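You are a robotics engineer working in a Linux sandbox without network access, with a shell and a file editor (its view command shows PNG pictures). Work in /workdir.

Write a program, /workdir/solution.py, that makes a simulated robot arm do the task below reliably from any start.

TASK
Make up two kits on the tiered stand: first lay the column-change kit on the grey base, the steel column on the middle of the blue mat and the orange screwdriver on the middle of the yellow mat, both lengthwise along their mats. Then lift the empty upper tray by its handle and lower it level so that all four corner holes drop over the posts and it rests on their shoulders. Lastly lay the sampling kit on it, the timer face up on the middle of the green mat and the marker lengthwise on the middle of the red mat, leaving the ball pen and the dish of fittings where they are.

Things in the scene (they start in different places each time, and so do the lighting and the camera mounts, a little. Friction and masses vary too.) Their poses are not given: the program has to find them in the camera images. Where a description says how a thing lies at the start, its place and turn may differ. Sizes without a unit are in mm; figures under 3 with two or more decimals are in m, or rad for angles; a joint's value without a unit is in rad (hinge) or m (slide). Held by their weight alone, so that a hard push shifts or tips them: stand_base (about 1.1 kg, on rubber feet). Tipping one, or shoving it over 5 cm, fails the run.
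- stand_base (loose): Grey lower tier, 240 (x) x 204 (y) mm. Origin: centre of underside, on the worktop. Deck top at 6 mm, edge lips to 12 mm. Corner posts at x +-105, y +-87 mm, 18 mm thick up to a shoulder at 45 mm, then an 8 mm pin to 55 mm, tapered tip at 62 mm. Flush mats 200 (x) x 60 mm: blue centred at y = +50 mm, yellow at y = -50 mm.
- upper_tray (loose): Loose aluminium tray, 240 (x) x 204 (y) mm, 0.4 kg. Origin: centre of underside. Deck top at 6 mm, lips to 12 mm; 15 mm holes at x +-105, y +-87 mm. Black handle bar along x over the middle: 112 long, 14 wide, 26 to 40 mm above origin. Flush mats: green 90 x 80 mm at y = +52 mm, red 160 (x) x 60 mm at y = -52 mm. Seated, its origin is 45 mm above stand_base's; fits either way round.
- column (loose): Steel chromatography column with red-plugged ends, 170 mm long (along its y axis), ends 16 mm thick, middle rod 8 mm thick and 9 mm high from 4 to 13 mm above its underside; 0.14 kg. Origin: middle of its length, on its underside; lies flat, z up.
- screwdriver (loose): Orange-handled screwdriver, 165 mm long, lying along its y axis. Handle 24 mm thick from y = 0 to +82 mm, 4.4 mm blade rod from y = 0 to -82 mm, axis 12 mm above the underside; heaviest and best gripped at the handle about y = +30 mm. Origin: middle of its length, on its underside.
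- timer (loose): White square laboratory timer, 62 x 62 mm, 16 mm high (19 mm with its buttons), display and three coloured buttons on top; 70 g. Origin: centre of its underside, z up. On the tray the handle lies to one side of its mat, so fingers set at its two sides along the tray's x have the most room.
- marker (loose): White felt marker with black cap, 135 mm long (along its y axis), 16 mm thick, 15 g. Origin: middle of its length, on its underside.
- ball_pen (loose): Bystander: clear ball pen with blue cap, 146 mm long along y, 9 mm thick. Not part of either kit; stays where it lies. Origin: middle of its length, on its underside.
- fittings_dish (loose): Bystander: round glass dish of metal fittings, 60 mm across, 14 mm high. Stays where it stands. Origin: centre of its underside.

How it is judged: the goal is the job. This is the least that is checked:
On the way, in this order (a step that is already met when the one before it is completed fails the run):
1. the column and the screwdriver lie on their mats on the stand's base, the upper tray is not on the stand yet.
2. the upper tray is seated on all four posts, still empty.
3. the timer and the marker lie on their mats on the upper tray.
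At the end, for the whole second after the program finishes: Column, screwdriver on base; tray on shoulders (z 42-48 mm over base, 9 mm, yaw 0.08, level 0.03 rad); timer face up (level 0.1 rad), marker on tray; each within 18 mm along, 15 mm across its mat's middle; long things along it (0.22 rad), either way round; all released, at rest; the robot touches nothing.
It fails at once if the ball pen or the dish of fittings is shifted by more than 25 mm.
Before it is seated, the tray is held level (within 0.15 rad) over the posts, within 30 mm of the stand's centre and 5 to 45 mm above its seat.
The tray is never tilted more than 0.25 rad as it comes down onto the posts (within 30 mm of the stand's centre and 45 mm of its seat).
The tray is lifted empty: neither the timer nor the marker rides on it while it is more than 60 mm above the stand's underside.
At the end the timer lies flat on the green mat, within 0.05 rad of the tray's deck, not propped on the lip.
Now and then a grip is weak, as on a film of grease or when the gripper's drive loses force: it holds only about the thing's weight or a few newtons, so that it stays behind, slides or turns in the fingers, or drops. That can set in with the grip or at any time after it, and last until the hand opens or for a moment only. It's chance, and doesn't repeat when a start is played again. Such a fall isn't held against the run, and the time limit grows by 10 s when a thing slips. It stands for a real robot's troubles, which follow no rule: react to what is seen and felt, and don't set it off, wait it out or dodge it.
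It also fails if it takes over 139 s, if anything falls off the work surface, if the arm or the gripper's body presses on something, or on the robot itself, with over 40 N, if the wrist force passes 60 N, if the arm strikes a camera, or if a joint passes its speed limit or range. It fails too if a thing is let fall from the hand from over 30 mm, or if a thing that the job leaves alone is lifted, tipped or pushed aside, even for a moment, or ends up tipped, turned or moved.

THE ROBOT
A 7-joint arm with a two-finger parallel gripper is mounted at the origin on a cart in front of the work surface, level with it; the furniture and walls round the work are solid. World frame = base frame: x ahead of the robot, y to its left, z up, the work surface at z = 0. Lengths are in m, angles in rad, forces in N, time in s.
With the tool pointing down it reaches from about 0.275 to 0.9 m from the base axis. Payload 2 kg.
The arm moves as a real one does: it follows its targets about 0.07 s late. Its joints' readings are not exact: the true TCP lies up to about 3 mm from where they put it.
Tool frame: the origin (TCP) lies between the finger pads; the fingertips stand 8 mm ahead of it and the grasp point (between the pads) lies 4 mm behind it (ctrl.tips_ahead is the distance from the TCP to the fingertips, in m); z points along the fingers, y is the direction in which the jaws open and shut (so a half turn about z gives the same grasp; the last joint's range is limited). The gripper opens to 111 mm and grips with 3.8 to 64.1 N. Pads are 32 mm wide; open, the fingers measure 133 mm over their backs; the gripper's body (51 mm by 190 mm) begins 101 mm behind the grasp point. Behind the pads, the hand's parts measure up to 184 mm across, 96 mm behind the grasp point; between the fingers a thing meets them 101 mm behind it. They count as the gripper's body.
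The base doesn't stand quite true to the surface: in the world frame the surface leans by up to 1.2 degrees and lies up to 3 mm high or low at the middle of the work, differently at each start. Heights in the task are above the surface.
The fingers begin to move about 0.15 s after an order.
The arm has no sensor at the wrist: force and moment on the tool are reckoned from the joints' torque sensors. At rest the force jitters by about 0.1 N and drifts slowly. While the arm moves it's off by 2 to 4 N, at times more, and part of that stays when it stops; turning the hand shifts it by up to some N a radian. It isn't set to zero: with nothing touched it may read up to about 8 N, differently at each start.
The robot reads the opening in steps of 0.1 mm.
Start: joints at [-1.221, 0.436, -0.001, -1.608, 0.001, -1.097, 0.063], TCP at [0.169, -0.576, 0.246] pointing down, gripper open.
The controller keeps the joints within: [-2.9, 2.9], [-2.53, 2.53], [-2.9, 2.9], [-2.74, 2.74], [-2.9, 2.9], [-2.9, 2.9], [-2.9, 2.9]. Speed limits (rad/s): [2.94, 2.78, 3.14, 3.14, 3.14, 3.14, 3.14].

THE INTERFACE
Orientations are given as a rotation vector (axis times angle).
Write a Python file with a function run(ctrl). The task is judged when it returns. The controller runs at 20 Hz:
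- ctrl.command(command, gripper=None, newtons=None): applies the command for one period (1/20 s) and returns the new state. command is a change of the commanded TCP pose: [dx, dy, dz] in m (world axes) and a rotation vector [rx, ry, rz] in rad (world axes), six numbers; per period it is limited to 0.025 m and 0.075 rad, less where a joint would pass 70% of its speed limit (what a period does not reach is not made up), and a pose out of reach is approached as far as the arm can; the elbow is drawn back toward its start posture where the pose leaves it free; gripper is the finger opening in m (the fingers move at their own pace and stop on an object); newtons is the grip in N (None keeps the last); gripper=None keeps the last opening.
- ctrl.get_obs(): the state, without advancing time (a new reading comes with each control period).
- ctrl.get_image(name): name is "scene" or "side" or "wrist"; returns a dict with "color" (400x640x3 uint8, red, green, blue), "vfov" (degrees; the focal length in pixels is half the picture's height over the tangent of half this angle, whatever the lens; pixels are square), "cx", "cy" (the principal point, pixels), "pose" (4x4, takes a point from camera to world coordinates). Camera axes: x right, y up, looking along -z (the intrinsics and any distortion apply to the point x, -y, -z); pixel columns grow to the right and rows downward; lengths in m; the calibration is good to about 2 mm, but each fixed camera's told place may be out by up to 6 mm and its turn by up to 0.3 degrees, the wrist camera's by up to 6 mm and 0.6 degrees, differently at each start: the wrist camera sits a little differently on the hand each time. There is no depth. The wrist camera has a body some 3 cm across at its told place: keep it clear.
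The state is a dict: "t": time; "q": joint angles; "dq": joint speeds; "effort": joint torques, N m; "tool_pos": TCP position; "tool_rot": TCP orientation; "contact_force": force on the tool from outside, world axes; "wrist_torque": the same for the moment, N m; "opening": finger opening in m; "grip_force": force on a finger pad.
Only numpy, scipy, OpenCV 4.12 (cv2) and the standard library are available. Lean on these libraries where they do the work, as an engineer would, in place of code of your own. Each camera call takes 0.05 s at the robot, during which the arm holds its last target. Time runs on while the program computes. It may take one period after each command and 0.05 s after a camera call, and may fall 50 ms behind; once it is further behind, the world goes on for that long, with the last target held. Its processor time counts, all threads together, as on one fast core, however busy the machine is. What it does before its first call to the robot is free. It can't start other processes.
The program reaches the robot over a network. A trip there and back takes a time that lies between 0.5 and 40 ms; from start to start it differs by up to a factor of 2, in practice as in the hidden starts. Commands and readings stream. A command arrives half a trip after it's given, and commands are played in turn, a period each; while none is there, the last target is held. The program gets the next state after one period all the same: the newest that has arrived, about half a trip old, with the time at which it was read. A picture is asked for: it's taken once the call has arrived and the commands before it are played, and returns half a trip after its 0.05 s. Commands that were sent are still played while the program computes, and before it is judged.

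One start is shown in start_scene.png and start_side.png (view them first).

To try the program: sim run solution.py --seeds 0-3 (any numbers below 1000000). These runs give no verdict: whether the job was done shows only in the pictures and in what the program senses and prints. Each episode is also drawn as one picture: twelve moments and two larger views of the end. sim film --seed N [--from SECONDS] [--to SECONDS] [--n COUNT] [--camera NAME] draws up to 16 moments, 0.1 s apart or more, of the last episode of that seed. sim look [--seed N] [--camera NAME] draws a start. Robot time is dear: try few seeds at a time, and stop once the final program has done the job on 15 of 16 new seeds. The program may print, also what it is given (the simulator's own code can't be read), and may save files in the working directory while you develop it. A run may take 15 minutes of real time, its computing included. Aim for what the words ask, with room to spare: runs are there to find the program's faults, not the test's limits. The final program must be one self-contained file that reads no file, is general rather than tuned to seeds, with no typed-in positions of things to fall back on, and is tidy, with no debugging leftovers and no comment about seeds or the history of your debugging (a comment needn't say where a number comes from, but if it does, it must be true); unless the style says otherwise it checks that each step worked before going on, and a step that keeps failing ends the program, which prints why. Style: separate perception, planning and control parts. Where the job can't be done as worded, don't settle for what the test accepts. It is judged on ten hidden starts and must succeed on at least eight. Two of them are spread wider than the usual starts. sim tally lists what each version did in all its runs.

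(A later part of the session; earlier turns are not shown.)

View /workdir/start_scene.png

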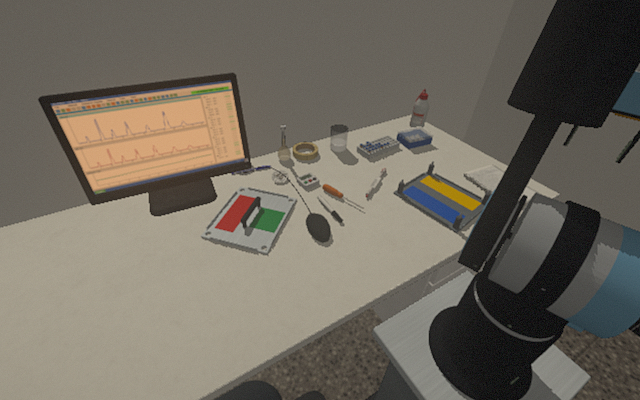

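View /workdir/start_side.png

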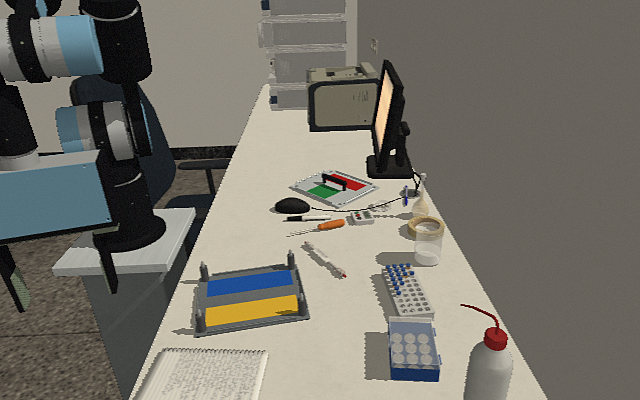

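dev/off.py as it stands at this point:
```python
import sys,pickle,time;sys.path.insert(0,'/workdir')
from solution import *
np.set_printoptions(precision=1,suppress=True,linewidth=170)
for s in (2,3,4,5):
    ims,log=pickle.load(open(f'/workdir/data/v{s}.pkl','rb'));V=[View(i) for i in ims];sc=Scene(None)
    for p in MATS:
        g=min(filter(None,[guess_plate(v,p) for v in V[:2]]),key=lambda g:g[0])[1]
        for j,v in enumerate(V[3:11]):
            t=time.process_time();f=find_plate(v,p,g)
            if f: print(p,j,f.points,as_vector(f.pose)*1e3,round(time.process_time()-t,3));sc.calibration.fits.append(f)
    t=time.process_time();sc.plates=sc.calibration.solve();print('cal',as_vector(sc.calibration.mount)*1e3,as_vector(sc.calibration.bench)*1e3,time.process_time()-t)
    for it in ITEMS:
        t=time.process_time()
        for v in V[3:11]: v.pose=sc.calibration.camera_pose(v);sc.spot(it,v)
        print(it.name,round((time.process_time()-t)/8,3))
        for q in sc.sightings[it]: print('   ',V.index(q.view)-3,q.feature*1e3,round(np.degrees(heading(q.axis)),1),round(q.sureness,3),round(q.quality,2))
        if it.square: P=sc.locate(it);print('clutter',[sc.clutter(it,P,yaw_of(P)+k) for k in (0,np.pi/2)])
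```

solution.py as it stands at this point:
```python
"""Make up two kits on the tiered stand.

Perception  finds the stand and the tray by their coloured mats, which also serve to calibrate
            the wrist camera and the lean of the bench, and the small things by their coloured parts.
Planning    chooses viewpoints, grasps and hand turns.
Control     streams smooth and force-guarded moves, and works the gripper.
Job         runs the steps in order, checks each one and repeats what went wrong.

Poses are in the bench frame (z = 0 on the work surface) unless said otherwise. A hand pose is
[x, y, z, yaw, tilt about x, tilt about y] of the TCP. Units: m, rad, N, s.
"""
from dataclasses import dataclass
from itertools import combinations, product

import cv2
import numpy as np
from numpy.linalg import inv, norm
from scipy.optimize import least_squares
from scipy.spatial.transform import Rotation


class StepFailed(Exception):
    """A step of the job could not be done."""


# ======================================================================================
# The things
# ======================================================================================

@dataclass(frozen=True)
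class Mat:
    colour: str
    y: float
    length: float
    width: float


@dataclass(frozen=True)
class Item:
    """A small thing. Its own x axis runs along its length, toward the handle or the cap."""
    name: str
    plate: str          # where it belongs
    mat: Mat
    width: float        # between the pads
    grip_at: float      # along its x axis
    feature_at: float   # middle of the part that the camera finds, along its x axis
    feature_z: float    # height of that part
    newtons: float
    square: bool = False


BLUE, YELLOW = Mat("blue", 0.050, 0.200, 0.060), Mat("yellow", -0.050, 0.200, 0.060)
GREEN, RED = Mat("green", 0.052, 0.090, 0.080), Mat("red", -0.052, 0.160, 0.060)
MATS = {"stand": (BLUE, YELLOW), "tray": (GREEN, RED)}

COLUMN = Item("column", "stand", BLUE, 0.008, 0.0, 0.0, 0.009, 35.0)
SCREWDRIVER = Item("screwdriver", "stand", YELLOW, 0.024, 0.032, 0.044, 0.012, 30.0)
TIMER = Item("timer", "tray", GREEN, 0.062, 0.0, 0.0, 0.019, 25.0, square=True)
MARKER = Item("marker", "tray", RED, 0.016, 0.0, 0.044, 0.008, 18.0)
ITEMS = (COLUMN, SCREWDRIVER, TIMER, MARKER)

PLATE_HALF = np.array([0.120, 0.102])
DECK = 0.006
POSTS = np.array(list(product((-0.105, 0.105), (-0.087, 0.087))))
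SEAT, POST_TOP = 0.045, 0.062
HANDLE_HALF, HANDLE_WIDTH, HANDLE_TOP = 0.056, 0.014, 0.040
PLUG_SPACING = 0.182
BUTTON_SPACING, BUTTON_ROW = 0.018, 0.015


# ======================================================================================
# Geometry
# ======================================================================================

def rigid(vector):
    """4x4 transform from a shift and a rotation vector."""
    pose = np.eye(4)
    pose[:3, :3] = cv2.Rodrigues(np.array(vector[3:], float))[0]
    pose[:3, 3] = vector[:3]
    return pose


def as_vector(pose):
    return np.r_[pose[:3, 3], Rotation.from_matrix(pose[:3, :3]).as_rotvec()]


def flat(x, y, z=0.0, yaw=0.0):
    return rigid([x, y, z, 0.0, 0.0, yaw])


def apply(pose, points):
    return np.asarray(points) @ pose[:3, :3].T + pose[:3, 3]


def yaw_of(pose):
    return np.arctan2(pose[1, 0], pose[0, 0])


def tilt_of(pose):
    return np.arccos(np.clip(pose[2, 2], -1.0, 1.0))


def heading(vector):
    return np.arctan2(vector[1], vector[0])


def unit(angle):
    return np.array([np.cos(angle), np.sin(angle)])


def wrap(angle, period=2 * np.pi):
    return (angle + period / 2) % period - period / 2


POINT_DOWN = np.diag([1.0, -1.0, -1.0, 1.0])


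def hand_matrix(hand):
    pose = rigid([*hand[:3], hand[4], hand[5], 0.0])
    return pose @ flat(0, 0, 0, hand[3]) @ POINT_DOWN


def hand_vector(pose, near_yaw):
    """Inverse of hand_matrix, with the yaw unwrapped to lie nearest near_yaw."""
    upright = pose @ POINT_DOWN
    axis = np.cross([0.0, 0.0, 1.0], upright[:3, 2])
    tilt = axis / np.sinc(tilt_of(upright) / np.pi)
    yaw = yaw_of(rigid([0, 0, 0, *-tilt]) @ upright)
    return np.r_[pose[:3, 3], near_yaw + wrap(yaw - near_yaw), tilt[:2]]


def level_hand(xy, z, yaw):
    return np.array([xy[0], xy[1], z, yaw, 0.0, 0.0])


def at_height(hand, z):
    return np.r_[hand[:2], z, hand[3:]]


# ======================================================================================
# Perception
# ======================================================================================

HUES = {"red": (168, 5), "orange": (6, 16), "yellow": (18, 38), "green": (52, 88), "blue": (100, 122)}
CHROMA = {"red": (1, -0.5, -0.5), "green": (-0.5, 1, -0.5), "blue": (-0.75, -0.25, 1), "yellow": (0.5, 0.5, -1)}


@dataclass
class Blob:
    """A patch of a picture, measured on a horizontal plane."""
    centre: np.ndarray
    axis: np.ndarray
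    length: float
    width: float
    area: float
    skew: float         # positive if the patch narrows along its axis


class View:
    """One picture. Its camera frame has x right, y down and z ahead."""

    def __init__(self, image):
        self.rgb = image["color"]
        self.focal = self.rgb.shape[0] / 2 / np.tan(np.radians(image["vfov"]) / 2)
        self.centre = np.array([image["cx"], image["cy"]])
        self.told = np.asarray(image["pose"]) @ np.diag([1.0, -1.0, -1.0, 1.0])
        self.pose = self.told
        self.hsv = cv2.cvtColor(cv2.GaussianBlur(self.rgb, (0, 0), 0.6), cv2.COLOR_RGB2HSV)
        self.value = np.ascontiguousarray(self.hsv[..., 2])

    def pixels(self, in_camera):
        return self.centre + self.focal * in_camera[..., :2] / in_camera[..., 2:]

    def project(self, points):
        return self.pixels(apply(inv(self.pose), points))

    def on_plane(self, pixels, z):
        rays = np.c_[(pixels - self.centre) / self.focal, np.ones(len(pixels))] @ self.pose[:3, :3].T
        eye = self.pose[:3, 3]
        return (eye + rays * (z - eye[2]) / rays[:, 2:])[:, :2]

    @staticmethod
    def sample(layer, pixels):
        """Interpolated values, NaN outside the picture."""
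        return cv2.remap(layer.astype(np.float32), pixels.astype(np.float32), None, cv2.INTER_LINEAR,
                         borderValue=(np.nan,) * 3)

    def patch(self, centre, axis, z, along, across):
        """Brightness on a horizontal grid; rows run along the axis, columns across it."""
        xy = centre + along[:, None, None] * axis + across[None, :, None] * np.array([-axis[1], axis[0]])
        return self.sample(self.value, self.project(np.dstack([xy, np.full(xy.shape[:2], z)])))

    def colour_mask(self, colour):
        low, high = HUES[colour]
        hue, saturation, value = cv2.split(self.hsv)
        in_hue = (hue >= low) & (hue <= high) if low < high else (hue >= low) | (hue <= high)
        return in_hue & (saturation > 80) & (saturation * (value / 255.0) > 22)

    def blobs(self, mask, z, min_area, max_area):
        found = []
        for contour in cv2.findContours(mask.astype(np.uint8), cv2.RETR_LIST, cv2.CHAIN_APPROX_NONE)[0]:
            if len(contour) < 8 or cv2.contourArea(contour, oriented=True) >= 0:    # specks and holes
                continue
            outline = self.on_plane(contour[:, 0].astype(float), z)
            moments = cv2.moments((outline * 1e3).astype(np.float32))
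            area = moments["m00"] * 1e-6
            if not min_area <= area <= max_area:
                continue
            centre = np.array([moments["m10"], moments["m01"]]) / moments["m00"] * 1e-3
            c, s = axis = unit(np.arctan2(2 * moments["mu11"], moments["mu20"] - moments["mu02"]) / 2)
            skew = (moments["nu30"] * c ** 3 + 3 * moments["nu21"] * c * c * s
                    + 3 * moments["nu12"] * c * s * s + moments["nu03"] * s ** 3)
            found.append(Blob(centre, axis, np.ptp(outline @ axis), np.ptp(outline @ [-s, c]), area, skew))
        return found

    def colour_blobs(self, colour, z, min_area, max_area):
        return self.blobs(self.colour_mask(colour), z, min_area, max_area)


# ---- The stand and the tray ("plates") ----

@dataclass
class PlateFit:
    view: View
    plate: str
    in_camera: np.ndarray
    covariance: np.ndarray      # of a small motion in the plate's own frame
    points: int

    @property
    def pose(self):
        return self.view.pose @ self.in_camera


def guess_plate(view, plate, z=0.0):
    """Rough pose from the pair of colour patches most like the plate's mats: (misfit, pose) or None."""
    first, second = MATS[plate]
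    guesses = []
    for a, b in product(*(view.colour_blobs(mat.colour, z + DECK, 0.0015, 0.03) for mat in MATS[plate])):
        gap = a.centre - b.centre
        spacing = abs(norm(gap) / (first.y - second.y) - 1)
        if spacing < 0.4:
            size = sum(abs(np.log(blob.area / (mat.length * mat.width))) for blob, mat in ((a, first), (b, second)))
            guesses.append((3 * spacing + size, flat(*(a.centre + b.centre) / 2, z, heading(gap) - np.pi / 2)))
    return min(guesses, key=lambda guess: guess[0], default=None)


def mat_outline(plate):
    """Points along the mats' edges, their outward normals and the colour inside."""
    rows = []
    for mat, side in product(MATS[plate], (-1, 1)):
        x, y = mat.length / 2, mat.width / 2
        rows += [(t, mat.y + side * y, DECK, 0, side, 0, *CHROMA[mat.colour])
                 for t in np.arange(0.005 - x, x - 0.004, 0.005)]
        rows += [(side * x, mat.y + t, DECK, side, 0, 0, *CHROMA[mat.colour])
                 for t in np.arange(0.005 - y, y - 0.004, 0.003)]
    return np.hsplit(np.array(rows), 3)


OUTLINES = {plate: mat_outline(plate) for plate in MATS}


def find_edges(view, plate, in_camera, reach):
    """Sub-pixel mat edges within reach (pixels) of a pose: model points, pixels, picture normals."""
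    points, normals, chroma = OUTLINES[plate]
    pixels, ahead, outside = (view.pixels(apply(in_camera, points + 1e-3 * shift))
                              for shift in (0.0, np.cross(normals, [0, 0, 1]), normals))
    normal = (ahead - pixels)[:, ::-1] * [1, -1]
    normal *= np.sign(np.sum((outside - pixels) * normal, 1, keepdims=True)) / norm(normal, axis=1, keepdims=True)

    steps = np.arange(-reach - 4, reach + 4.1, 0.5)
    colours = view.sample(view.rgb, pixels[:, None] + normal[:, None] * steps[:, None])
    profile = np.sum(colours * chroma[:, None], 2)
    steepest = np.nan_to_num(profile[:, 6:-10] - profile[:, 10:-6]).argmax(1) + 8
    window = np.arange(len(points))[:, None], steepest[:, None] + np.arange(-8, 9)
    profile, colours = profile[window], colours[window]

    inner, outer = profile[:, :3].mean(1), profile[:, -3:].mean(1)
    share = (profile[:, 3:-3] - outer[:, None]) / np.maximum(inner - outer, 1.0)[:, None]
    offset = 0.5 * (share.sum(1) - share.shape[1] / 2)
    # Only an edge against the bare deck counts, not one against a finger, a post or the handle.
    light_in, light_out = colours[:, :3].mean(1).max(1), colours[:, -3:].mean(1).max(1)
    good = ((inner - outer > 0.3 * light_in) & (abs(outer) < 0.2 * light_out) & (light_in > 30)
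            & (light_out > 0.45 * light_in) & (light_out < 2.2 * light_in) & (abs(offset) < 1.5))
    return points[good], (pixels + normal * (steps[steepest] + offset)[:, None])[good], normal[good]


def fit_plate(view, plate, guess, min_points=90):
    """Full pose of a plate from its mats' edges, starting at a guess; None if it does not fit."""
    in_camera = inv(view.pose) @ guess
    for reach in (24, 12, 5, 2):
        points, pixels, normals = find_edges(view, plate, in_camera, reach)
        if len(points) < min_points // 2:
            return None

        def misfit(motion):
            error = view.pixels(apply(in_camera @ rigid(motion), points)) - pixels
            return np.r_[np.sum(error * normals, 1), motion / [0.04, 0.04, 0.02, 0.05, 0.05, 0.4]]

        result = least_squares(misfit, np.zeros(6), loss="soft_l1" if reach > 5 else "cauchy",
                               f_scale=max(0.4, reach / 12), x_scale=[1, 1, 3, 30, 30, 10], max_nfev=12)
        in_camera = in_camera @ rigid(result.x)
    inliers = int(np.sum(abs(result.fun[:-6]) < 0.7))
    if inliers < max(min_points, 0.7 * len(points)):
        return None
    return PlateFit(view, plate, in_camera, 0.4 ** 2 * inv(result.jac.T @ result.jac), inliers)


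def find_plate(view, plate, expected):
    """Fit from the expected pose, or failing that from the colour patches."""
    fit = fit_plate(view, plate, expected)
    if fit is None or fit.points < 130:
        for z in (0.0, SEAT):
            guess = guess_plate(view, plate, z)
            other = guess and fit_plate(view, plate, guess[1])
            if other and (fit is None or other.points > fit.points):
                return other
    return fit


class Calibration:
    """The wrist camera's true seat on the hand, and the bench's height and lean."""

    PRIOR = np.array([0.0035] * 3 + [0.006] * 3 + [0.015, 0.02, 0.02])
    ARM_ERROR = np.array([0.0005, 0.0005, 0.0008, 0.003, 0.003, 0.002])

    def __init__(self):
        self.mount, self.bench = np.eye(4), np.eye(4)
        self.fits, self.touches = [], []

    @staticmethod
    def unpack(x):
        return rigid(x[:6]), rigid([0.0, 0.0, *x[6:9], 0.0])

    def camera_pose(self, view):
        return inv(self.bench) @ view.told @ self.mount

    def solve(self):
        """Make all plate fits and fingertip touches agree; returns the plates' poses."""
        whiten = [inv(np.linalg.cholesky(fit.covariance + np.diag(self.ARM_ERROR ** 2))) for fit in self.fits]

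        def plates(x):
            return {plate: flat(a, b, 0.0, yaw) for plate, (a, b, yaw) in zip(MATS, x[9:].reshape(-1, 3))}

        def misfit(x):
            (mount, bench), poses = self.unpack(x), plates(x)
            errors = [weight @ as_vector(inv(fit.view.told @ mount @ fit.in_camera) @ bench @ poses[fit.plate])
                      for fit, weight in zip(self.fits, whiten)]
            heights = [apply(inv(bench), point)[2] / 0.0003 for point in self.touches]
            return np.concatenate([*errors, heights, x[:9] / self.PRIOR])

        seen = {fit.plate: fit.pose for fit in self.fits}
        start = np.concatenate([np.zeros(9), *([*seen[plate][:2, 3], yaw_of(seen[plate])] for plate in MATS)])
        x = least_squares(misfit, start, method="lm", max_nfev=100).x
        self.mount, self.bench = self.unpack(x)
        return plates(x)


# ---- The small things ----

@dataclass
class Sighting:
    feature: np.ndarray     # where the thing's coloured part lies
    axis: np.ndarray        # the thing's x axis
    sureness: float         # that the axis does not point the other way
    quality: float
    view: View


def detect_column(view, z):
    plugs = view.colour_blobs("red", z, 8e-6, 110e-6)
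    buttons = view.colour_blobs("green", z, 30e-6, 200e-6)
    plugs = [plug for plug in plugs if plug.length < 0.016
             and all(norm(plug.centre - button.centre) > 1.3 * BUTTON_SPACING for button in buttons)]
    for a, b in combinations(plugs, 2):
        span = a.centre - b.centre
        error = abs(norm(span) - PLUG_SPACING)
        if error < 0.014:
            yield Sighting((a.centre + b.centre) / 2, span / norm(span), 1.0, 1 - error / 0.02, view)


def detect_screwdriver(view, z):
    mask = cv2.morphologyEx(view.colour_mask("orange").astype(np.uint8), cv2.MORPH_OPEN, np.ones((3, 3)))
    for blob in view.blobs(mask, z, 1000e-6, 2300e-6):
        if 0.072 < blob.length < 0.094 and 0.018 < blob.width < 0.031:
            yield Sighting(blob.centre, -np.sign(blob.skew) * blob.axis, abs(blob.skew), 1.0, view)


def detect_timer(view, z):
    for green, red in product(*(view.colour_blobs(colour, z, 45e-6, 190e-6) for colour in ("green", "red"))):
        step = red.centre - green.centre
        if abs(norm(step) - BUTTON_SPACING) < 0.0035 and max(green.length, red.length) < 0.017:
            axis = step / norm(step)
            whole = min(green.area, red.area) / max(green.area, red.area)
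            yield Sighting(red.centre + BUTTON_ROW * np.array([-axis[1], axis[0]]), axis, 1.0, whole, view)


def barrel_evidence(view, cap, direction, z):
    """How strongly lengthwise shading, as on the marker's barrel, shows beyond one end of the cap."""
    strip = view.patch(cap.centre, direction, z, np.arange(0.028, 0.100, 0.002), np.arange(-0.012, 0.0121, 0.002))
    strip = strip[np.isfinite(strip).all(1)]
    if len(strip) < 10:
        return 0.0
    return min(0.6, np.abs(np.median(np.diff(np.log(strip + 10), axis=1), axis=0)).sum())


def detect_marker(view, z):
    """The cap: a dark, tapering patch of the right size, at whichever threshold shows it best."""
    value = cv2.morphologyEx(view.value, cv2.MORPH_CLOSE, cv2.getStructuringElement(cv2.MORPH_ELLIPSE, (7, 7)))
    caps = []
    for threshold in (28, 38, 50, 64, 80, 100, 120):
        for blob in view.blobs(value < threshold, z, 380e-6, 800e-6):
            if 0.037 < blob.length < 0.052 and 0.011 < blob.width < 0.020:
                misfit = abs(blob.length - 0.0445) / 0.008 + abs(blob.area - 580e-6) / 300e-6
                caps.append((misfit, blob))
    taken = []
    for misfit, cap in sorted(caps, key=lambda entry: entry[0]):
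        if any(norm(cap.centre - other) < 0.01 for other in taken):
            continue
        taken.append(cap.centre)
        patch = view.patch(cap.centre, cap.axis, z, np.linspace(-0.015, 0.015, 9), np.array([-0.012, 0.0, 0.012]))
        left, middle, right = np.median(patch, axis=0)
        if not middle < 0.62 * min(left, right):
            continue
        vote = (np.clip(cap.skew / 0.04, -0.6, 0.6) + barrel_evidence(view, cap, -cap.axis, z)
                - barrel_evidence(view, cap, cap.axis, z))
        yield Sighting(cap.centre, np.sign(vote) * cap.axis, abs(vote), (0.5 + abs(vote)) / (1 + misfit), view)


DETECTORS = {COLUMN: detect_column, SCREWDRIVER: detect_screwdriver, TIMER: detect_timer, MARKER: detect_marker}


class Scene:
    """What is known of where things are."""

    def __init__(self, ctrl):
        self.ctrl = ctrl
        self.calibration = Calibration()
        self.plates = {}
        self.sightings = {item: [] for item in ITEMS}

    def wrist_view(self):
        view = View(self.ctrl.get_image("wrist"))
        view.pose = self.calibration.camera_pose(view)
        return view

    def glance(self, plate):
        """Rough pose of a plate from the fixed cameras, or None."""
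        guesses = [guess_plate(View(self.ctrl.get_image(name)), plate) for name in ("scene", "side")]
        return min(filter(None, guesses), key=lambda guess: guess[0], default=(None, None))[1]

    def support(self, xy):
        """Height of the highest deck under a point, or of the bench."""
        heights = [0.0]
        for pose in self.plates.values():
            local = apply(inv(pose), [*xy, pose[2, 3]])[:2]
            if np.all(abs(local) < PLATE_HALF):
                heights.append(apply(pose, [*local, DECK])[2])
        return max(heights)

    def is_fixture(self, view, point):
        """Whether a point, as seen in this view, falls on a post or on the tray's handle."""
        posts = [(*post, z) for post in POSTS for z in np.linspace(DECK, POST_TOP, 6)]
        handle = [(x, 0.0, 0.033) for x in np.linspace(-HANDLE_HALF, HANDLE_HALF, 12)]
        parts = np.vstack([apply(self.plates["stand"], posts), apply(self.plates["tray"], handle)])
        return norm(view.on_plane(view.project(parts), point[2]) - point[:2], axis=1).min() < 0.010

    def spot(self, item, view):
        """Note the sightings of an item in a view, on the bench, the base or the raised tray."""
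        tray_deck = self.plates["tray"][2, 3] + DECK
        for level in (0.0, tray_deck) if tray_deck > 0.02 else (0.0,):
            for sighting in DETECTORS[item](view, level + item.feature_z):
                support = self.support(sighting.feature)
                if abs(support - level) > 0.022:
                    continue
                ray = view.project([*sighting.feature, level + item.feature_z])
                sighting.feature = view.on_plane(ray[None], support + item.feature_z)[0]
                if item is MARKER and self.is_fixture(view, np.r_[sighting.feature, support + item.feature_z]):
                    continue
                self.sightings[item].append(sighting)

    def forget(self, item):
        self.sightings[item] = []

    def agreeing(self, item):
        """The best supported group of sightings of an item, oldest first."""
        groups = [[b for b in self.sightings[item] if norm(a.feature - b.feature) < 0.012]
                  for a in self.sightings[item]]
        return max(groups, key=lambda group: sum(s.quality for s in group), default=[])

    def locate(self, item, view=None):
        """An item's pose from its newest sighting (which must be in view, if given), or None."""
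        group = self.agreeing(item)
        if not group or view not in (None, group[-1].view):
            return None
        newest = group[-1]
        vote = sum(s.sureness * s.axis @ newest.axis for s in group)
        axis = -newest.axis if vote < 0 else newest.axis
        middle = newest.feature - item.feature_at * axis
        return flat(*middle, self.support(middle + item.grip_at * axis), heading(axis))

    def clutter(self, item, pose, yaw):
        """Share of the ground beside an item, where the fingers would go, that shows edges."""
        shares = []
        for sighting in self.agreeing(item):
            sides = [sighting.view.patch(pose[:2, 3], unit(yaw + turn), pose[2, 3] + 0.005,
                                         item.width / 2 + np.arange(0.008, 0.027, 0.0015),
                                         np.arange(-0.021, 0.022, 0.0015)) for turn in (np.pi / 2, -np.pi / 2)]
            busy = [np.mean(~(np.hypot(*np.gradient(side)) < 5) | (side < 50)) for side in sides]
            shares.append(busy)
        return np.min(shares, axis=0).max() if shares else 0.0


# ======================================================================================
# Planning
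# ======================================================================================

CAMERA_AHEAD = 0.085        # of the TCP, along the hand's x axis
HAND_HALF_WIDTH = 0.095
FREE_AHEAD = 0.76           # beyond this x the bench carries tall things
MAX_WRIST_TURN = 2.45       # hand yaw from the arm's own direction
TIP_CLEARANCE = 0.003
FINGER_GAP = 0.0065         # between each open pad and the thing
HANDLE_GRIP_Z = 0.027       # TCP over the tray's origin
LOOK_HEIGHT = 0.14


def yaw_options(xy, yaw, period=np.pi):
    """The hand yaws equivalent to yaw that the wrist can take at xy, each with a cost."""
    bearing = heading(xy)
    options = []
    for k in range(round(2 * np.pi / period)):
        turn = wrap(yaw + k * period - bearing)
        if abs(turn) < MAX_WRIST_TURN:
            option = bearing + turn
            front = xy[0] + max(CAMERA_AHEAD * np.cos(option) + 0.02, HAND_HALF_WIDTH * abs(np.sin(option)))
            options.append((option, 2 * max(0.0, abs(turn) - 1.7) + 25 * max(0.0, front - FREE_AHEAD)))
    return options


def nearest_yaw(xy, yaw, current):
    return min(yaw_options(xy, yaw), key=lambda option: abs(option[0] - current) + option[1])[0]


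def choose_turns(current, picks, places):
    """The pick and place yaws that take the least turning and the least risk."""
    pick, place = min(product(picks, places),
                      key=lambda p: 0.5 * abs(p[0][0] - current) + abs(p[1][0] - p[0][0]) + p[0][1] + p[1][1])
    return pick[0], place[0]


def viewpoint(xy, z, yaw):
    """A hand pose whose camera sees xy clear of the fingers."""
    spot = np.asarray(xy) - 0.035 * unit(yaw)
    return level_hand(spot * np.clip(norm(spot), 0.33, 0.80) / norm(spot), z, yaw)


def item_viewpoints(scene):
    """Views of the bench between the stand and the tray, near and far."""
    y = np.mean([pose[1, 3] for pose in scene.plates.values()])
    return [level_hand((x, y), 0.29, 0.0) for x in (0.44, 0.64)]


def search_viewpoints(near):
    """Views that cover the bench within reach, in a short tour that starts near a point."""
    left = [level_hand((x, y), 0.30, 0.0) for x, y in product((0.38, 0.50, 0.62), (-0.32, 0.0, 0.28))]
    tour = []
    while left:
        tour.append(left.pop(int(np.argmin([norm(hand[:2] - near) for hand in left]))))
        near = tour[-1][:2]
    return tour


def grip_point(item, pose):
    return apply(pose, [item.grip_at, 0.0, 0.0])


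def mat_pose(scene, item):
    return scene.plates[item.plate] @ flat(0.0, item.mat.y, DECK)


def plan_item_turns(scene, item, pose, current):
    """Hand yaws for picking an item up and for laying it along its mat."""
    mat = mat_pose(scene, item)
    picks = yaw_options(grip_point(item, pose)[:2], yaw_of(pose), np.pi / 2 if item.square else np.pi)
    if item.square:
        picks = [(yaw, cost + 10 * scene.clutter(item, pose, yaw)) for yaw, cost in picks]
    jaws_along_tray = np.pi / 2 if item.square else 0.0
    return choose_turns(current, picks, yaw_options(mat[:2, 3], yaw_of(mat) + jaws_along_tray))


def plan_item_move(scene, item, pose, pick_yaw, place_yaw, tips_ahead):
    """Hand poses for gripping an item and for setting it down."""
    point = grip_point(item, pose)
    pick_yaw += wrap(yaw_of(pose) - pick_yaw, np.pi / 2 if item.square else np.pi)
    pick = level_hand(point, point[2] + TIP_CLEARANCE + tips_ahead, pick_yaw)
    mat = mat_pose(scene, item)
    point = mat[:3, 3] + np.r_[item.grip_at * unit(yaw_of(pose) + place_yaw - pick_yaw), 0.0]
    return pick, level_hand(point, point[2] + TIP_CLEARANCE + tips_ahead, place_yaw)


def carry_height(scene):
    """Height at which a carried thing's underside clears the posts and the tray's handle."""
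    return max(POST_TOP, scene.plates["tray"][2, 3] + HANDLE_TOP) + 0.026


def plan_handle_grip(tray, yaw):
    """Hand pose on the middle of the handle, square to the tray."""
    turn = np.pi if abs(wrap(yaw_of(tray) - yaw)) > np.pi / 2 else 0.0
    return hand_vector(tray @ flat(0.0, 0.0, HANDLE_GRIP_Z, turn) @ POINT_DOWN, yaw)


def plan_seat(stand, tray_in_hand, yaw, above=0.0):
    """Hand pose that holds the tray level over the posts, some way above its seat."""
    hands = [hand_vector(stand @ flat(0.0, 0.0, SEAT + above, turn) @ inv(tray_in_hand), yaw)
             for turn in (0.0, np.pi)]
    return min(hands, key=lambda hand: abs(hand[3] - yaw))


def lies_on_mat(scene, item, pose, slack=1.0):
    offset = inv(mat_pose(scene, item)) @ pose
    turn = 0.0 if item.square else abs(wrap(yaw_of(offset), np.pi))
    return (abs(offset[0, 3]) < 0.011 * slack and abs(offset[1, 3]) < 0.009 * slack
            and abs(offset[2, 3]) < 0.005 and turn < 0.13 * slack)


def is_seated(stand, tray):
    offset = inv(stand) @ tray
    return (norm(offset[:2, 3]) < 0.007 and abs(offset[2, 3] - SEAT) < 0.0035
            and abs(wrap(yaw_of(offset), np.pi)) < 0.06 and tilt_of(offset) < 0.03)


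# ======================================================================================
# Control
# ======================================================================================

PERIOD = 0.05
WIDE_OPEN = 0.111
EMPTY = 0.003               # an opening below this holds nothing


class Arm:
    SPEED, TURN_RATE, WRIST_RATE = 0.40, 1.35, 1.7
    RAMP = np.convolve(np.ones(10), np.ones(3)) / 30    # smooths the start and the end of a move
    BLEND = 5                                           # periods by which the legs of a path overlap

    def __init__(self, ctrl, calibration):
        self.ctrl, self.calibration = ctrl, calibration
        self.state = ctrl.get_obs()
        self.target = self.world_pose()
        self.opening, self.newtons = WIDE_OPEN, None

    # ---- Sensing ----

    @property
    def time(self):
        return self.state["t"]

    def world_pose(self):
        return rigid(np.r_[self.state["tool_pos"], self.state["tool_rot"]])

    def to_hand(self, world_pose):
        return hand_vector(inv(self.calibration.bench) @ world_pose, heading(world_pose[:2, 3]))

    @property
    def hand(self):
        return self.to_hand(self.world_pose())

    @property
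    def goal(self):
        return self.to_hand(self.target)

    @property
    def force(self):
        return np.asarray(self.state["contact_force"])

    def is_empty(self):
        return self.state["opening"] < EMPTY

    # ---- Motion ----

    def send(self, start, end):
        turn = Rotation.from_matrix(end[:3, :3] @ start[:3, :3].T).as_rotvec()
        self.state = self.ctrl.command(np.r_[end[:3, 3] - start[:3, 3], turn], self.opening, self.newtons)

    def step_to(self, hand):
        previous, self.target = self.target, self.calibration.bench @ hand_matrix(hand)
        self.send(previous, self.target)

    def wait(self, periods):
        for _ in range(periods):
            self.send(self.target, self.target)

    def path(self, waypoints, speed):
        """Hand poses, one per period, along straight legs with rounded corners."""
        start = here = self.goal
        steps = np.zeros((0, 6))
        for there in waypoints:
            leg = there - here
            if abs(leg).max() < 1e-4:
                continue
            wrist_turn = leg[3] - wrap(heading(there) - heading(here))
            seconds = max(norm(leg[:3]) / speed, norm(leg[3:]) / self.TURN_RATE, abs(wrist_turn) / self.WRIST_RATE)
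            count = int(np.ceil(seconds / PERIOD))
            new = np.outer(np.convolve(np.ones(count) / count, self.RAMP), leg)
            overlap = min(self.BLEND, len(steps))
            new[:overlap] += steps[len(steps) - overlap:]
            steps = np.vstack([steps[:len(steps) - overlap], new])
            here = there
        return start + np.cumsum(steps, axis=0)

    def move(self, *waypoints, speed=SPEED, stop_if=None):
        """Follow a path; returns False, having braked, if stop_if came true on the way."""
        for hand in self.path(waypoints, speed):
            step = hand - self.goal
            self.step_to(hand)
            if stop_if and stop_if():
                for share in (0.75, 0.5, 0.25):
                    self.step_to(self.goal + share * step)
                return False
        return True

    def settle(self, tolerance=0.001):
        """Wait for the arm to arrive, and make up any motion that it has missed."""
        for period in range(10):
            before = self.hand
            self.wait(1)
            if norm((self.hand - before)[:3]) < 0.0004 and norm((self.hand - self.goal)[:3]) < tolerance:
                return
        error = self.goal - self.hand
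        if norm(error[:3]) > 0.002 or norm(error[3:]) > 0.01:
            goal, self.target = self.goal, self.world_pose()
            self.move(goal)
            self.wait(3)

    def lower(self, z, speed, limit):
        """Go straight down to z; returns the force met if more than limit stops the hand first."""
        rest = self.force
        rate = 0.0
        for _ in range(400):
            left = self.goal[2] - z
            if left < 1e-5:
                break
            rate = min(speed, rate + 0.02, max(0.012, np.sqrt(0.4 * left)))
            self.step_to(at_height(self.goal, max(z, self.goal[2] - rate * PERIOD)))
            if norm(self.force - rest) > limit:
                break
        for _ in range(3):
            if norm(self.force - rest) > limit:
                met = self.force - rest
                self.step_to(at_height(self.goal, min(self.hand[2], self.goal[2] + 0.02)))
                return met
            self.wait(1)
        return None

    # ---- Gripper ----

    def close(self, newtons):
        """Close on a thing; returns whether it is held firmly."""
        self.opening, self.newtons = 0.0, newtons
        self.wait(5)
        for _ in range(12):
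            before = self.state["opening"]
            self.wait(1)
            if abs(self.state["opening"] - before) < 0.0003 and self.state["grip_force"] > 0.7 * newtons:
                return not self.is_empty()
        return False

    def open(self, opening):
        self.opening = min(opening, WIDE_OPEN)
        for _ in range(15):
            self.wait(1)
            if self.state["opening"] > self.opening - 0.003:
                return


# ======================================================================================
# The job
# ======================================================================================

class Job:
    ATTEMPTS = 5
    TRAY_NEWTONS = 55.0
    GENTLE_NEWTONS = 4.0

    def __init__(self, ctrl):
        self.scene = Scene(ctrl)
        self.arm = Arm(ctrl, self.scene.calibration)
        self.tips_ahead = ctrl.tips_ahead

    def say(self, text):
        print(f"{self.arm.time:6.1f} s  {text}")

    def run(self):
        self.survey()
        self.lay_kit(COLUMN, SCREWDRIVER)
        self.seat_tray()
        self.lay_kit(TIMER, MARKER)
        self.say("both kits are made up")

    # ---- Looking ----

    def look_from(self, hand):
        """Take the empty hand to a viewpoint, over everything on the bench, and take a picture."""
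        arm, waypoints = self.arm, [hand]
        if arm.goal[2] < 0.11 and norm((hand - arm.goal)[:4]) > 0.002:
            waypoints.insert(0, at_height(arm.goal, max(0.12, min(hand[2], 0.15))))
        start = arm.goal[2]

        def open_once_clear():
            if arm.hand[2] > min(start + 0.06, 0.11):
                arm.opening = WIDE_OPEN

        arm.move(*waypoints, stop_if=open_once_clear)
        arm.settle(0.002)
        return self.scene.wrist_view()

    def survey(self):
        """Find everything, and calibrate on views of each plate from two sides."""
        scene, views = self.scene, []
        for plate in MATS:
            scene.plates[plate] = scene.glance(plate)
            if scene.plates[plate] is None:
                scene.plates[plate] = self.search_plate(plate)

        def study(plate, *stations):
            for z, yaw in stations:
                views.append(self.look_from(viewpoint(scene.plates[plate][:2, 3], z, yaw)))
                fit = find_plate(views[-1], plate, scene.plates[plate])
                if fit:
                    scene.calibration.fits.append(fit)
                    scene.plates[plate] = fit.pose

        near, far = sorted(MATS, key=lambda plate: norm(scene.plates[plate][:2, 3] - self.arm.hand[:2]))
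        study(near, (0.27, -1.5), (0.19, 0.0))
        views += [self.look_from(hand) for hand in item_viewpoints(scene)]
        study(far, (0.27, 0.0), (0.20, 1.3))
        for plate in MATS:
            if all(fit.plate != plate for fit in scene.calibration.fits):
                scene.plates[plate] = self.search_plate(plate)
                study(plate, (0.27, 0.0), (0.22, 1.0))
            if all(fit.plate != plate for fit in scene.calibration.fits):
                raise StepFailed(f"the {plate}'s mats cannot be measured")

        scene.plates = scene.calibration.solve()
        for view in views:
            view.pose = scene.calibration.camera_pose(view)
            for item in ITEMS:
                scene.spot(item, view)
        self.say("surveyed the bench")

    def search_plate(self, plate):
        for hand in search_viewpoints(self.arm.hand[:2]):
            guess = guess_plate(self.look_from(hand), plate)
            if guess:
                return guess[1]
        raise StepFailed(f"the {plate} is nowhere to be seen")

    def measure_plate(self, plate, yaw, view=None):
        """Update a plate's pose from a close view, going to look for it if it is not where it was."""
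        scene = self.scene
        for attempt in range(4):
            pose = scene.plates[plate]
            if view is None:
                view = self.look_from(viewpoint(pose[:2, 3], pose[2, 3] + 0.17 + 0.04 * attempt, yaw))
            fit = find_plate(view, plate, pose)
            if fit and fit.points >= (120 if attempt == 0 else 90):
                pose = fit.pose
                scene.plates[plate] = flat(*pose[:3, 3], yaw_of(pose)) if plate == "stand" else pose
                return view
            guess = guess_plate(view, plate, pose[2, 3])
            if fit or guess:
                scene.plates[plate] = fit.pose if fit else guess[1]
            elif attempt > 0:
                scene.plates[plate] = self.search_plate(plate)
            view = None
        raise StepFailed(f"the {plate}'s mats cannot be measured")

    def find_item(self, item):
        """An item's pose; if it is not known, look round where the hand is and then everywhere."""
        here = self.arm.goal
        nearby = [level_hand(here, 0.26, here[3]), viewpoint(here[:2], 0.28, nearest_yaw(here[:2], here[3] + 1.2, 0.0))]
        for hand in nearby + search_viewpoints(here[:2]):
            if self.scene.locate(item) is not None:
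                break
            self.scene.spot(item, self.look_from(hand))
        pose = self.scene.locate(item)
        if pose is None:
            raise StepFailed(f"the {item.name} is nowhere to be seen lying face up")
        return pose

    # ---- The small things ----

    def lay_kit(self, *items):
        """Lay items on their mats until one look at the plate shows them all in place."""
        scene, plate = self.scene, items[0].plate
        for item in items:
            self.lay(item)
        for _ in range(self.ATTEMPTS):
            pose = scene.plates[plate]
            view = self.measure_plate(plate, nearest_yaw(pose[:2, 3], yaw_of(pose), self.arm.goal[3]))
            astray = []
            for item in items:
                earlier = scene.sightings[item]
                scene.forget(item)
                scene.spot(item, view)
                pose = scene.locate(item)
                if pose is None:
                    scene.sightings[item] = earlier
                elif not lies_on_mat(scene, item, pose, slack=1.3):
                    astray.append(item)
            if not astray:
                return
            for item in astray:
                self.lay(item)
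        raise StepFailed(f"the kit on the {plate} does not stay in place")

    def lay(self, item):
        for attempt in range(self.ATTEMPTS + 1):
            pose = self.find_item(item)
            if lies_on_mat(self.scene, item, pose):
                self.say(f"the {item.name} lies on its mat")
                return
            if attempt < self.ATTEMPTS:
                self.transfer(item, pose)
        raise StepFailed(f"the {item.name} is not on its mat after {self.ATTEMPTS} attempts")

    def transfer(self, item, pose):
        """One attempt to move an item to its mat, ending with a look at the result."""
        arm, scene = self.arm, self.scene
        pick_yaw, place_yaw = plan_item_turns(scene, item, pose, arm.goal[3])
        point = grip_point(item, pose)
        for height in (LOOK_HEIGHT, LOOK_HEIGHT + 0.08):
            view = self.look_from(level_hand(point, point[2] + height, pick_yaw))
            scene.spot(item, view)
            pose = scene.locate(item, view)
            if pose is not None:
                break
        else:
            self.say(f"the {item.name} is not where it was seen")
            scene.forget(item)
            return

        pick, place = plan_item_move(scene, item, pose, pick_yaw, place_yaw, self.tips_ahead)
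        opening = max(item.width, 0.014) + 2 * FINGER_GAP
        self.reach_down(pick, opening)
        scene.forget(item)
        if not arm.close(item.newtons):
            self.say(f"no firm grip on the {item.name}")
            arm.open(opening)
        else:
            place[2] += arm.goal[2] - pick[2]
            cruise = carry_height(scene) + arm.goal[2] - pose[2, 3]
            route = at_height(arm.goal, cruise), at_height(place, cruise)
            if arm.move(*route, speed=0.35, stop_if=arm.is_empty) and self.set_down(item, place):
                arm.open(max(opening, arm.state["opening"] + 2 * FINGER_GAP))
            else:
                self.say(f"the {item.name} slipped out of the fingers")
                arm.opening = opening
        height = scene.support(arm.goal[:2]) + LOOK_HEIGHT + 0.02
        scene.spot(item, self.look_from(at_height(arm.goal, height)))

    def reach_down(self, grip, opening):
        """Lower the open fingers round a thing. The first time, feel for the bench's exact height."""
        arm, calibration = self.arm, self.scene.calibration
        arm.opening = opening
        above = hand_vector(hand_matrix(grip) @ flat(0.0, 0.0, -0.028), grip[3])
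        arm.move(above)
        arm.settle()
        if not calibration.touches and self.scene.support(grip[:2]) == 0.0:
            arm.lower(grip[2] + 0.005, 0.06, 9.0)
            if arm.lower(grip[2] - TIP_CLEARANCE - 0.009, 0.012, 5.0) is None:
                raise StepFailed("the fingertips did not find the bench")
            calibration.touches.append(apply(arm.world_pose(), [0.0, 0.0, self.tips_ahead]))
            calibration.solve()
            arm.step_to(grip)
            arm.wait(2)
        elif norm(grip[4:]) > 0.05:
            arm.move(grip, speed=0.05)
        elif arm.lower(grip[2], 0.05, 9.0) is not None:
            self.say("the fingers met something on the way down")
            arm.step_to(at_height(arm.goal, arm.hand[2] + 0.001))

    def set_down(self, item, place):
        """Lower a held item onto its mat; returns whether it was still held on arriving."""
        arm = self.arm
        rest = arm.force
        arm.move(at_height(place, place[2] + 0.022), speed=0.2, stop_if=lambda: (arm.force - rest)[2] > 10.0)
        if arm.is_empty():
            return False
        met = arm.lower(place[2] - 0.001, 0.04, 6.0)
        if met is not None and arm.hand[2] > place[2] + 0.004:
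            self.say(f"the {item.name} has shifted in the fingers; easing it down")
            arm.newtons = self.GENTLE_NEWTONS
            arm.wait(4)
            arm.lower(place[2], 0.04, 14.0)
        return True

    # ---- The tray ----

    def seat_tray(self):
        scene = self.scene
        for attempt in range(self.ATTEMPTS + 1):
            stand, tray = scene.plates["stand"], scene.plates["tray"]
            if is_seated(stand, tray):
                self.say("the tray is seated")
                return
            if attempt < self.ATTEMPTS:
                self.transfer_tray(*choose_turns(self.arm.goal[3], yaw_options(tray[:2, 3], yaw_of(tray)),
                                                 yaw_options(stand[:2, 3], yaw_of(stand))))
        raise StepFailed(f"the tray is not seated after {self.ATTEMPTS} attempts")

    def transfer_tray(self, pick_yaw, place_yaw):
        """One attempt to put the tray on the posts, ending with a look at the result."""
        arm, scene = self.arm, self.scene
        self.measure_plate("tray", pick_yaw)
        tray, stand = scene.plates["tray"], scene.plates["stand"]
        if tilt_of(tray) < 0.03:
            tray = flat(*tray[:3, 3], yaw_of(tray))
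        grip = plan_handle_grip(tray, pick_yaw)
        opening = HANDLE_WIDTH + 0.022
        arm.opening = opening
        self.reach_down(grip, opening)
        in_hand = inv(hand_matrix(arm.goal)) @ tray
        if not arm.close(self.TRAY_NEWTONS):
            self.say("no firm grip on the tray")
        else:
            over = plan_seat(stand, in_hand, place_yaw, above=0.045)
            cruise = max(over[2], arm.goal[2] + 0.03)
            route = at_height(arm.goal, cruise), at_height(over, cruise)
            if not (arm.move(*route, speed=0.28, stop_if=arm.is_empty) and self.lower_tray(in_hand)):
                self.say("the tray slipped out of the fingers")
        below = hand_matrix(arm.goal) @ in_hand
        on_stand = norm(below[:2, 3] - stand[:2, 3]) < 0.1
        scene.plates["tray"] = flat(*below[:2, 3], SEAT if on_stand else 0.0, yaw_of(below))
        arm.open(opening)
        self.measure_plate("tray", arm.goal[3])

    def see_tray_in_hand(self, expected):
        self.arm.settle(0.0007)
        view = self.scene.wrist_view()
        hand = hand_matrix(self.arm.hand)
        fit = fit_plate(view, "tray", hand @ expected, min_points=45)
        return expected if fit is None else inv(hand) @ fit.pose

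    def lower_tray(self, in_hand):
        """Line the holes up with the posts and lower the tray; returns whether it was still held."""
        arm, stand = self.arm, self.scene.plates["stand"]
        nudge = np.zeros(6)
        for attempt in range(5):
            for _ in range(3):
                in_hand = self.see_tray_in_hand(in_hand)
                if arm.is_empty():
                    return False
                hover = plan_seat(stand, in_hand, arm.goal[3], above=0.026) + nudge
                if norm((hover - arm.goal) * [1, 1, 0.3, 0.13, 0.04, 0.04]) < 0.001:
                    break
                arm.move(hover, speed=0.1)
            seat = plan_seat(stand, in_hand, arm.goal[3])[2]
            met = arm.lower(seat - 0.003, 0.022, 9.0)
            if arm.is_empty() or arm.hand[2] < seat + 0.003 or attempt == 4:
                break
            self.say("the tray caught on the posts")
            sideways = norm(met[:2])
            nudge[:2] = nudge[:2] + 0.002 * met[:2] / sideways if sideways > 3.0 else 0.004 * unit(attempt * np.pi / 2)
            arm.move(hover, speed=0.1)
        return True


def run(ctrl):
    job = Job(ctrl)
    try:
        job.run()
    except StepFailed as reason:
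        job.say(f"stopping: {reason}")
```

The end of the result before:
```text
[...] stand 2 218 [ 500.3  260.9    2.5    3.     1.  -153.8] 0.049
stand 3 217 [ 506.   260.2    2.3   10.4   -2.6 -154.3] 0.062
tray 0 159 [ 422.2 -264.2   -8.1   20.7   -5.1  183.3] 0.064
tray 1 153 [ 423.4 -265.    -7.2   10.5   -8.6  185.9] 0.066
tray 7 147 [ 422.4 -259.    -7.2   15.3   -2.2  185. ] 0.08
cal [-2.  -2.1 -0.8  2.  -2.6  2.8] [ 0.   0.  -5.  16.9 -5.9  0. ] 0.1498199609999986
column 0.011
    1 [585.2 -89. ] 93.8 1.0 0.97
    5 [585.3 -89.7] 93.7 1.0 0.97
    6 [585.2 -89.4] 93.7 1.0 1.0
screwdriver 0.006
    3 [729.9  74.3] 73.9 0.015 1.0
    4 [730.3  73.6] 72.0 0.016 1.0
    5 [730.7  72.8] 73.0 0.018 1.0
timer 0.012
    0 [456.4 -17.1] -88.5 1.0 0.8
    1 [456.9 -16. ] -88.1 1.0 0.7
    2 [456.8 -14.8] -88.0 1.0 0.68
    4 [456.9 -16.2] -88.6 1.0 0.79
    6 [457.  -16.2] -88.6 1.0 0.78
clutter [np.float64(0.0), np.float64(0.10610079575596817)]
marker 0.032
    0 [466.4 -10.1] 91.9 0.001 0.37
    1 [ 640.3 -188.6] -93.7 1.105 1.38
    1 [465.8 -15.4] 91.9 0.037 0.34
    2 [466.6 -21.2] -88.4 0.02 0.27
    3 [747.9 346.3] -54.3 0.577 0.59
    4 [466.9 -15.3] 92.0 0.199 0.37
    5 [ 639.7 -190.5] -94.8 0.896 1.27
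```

```bash
cd /workdir; sed 's|^        yield Sighting(cap.centre, np.sign(vote)|        print("      cap",np.round(cap.centre*1e3),"L %.1f W %.1f mw %.1f skew %.3f ev %.2f %.2f"%(cap.length*1e3,cap.width*1e3,cap.area/cap.length*1e3,cap.skew,barrel_evidence(view, cap, -cap.axis, z),barrel_evidence(view, cap, cap.axis, z)),np.round([left,middle,right]),cv2.blur(view.rgb,(7,7))[tuple(view.project([*cap.centre,z]).astype(int)[::-1])])\n&|' solution.py > dev/sd.py; sed 's/from solution/from sd/' dev/off.py > dev/off2.py; python3 dev/off2.py | grep -E "cap|^cal"; cat >> dev/off2.py <<'E'
    for v in V[3:11]:
        for it,off in ((TIMER,(-.018,-.015)),(TIMER,(0,-.015)),(TIMER,(0,.0115)),(COLUMN,(.091,0)),(SCREWDRIVER,(.045,0))):
            if any(q.view is v for q in sc.sightings[it]):
                u=v.project(apply(sc.locate(it),[*off,it.feature_z])).round().astype(int);print('hsv',it.name,off,np.median(v.hsv[u[1]-1:u[1]+2,u[0]-1:u[0]+2].reshape(-1,3),0))
E
python3 dev/off2.py | grep hsv | sort
```

```text
cal [-1.8  2.2  0.9  2.   1.8 13.7] [ 0.   0.   6.1 -0.9 13.8  0. ] 0.15334154899999985
      cap [480. -96.] L 41.5 W 16.9 mw 12.7 skew -0.016 ev 0.01 0.01 [172.  90. 162.] [84 91 79]
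      cap [ 566. -113.] L 50.0 W 14.7 mw 11.6 skew 0.023 ev 0.60 0.01 [174.  29. 174.] [29 28 29]
      cap [ 259. -631.] L 45.3 W 14.2 mw 8.4 skew 0.041 ev 0.15 0.60 [156.  22.  44.] [22 21 23]
      cap [ 567. -115.] L 45.2 W 16.1 mw 12.9 skew 0.016 ev 0.60 0.01 [181.  56. 181.] [55 54 56]
      cap [575. 242.] L 43.5 W 18.5 mw 15.4 skew -0.003 ev 0.11 0.01 [158.  30. 135.] [30 30 31]
      cap [ 479. -101.] L 38.2 W 16.1 mw 14.5 skew -0.000 ev 0.60 0.02 [130.  70. 136.] [70 73 68]
      cap [ 568. -116.] L 44.7 W 15.0 mw 12.4 skew 0.017 ev 0.60 0.01 [188.  56. 187.] [55 55 56]
      cap [479. -95.] L 43.2 W 17.5 mw 15.3 skew -0.000 ev 0.32 0.02 [171.  88. 163.] [87 93 82]
      cap [ 566. -114.] L 50.0 W 14.2 mw 11.5 skew 0.020 ev 0.16 0.01 [178.  53. 186.] [52 51 52]
cal [-2.5  0.9 -0.2  0.2  5.9  8.5] [  0.    0.   -8.7   3.9 -16.    0. ] 0.1360715130000001
      cap [ 307. -232.] L 41.7 W 18.5 mw 14.1 skew -0.005 ev 0.01 0.01 [159.  40. 182.] [39 39 40]
      cap [489.  31.] L 47.3 W 14.9 mw 12.2 skew 0.017 ev 0.39 0.01 [195.  20.  97.] [19 19 19]
      cap [669. -38.] L 42.3 W 19.9 mw 14.9 skew 0.004 ev 0.02 0.00 [211.  97.  nan] [85 93 80]
      cap [489.  31.] L 47.8 W 15.0 mw 12.0 skew 0.020 ev 0.60 0.01 [211.  35. 207.] [33 32 32]
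      cap [441. 312.] L 46.9 W 17.6 mw 12.1 skew 0.000 ev 0.60 0.05 [197.  26.  92.] [26 25 26]
      cap [750. 345.] L 43.5 W 16.9 mw 9.0 skew 0.024 ev 0.00 0.01 [219.  26.  nan] [29 29 29]
      cap [491.  31.] L 45.3 W 14.5 mw 12.1 skew 0.008 ev 0.60 0.04 [99. 22. 99.] [19 19 19]
      cap [489.  29.] L 49.3 W 14.7 mw 11.7 skew 0.024 ev 0.54 0.02 [96. 21. 96.] [20 20 20]
      cap [490.  31.] L 45.5 W 14.6 mw 12.0 skew 0.019 ev 0.60 0.01 [104.  23. 103.] [21 22 21]
      cap [ 526. -236.] L 40.7 W 18.9 mw 14.6 skew -0.009 ev 0.00 0.02 [125.  39. 151.] [36 36 37]
      cap [ 306. -231.] L 42.6 W 18.5 mw 15.0 skew -0.002 ev 0.00 0.01 [204.  43. 216.] [39 39 40]
      cap [ 314. -412.] L 42.4 W 18.7 mw 15.0 skew -0.004 ev 0.01 0.02 [203.  41. 167.] [37 37 39]
cal [-2.4  5.3  1.3 -0.4 -0.4  2.8] [ 0.   0.  -3.1 16.6  0.7  0. ] 0.1517899749999998
      cap [497. -20.] L 44.3 W 17.3 mw 13.8 skew 0.014 ev 0.60 0.01 [190.  31. 208.] [31 30 30]
      cap [ 447. -167.] L 41.6 W 16.3 mw 13.5 skew -0.002 ev 0.00 0.02 [200. 102. 200.] [105 112  94]
      cap [ 546. -277.] L 44.0 W 17.7 mw 13.6 skew 0.001 ev 0.13 0.01 [126.  28. 140.] [25 25 26]
      cap [497. -19.] L 46.4 W 13.9 mw 11.0 skew 0.024 ev 0.60 0.03 [193.  31. 193.] [30 29 29]
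      cap [ 446. -173.] L 43.5 W 17.8 mw 15.9 skew 0.001 ev 0.01 0.01 [192.  99. 193.] [ 99 106  89]
      cap [497. -19.] L 44.5 W 15.1 mw 12.7 skew 0.013 ev 0.60 0.01 [212.  32. 154.] [29 28 28]
      cap [497. -20.] L 44.9 W 13.8 mw 11.4 skew 0.024 ev 0.60 0.01 [189.  31. 189.] [30 29 28]
      cap [497. -20.] L 45.7 W 15.2 mw 12.1 skew 0.022 ev 0.60 0.00 [145.  24. 146.] [26 25 25]
      cap [ 447. -175.] L 45.4 W 18.8 mw 14.6 skew 0.020 ev 0.01 0.00 [212. 101. 196.] [104 111  93]
cal [-2.  -2.1 -0.8  2.  -2.6  2.8] [ 0.   0.  -5.  16.9 -5.9  0. ] 0.1549423920000006
      cap [466. -10.] L 44.0 W 17.2 mw 15.2 skew 0.001 ev 0.00 0.01 [175.  76. 179.] [78 85 73]
      cap [ 640. -189.] L 45.1 W 15.4 mw 12.3 skew -0.021 ev 0.02 0.60 [178.  26. 179.] [26 25 25]
      cap [466. -15.] L 43.7 W 18.0 mw 16.4 skew -0.001 ev 0.02 0.02 [159.  78. 160.] [77 83 72]
      cap [593. 162.] L 40.6 W 17.7 mw 12.9 skew -0.011 ev 0.03 0.02 [128.  38. 126.] [22 22 25]
      cap [467. -21.] L 46.0 W 19.0 mw 17.3 skew -0.000 ev 0.03 0.00 [91. 46. 91.] [46 49 43]
      cap [621. 323.] L 37.2 W 19.1 mw 13.0 skew -0.014 ev 0.60 0.02 [115.  69. 157.] [50 52 53]
      cap [748. 346.] L 46.7 W 17.8 mw 8.9 skew 0.024 ev 0.00 0.02 [197.  21.  nan] [20 20 20]
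      cap [595. 162.] L 40.5 W 17.3 mw 12.5 skew 0.005 ev 0.02 0.55 [116.  29. 121.] [24 24 26]
      cap [467. -15.] L 45.6 W 19.1 mw 17.5 skew -0.000 ev 0.02 0.21 [157.  71. 158.] [73 79 68]
      cap [ 640. -190.] L 45.0 W 15.9 mw 12.7 skew -0.019 ev 0.17 0.60 [172.  24.  92.] [24 23 23]
      cap [589. 166.] L 39.1 W 18.2 mw 12.1 skew -0.021 ev 0.01 0.01 [110.  26. 111.] [22 22 23]
      cap [381. 201.] L 40.5 W 17.4 mw 12.3 skew -0.008 ev 0.04 0.02 [186.  29. 122.] [26 27 28]
hsv column (0.091, 0) [  0. 143. 137.]
hsv column (0.091, 0) [  0. 164. 131.]
hsv column (0.091, 0) [  0. 164. 143.]
hsv column (0.091, 0) [  0. 165. 159.]
hsv column (0.091, 0) [  0. 168. 153.]
hsv column (0.091, 0) [  0. 169. 124.]
hsv column (0.091, 0) [  0. 170. 141.]
hsv column (0.091, 0) [  1. 145. 141.]
hsv column (0.091, 0) [  1. 175. 157.]
hsv screwdriver (0.045, 0) [ 11. 152. 170.]
hsv screwdriver (0.045, 0) [ 11. 165. 166.]
hsv screwdriver (0.045, 0) [ 11. 167. 123.]
hsv screwdriver (0.045, 0) [ 11. 168. 158.]
hsv screwdriver (0.045, 0) [ 11. 168. 163.]
hsv screwdriver (0.045, 0) [ 12. 165. 176.]
hsv screwdriver (0.045, 0) [ 12. 166. 167.]
hsv screwdriver (0.045, 0) [ 12. 169. 140.]
hsv screwdriver (0.045, 0) [ 12. 169. 196.]
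hsv screwdriver (0.045, 0) [ 13. 147. 161.]
hsv screwdriver (0.045, 0) [ 13. 158. 170.]
hsv screwdriver (0.045, 0) [ 14. 162. 184.]
hsv timer (-0.018, -0.015) [ 67. 127. 147.]
hsv timer (-0.018, -0.015) [ 68. 106. 125.]
hsv timer (-0.018, -0.015) [ 68. 127. 143.]
hsv timer (-0.018, -0.015) [ 68. 127. 148.]
hsv timer (-0.018, -0.015) [ 68. 128. 106.]
hsv timer (-0.018, -0.015) [ 68. 128. 138.]
hsv timer (-0.018, -0.015) [ 68. 128. 140.]
hsv timer (-0.018, -0.015) [ 69. 112. 135.]
hsv timer (-0.018, -0.015) [ 69. 117. 122.]
hsv timer (-0.018, -0.015) [ 69. 121.  62.]
hsv timer (-0.018, -0.015) [ 69. 125. 103.]
hsv timer (-0.018, -0.015) [ 69. 126. 113.]
hsv timer (-0.018, -0.015) [ 69. 126. 114.]
hsv timer (-0.018, -0.015) [ 69. 128. 126.]
hsv timer (-0.018, -0.015) [ 69. 129. 121.]
hsv timer (-0.018, -0.015) [69. 97. 93.]
hsv timer (0, -0.015) [  0. 146. 152.]
hsv timer (0, -0.015) [  0. 151. 166.]
hsv timer (0, -0.015) [  0. 166. 132.]
hsv timer (0, -0.015) [  0. 167. 127.]
hsv timer (0, -0.015) [  0. 168. 158.]
hsv timer (0, -0.015) [  0. 169. 143.]
hsv timer (0, -0.015) [  0. 170. 177.]
hsv timer (0, -0.015) [  0. 171. 151.]
hsv timer (0, -0.015) [  0. 171. 188.]
hsv timer (0, -0.015) [  0. 173. 186.]
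hsv timer (0, -0.015) [  1. 133. 111.]
hsv timer (0, -0.015) [  1. 158.  78.]
hsv timer (0, -0.015) [  1. 165.  76.]
hsv timer (0, -0.015) [  1. 167. 177.]
hsv timer (0, -0.015) [  1. 172. 186.]
hsv timer (0, -0.015) [177. 115.  73.]
hsv timer (0, 0.0115) [ 41.  40. 112.]
hsv timer (0, 0.0115) [ 42.  42. 105.]
hsv timer (0, 0.0115) [ 43.  40. 113.]
hsv timer (0, 0.0115) [ 43.  41. 114.]
hsv timer (0, 0.0115) [ 47.  34. 100.]
hsv timer (0, 0.0115) [ 48.  28. 107.]
hsv timer (0, 0.0115) [ 48.  29. 104.]
hsv timer (0, 0.0115) [45. 32. 48.]
hsv timer (0, 0.0115) [45. 36. 92.]
hsv timer (0, 0.0115) [45. 38. 82.]
hsv timer (0, 0.0115) [46. 34. 80.]
hsv timer (0, 0.0115) [46. 34. 85.]
hsv timer (0, 0.0115) [48. 21. 73.]
hsv timer (0, 0.0115) [48. 34. 84.]
hsv timer (0, 0.0115) [48. 36. 88.]
hsv timer (0, 0.0115) [60. 24. 41.]
```

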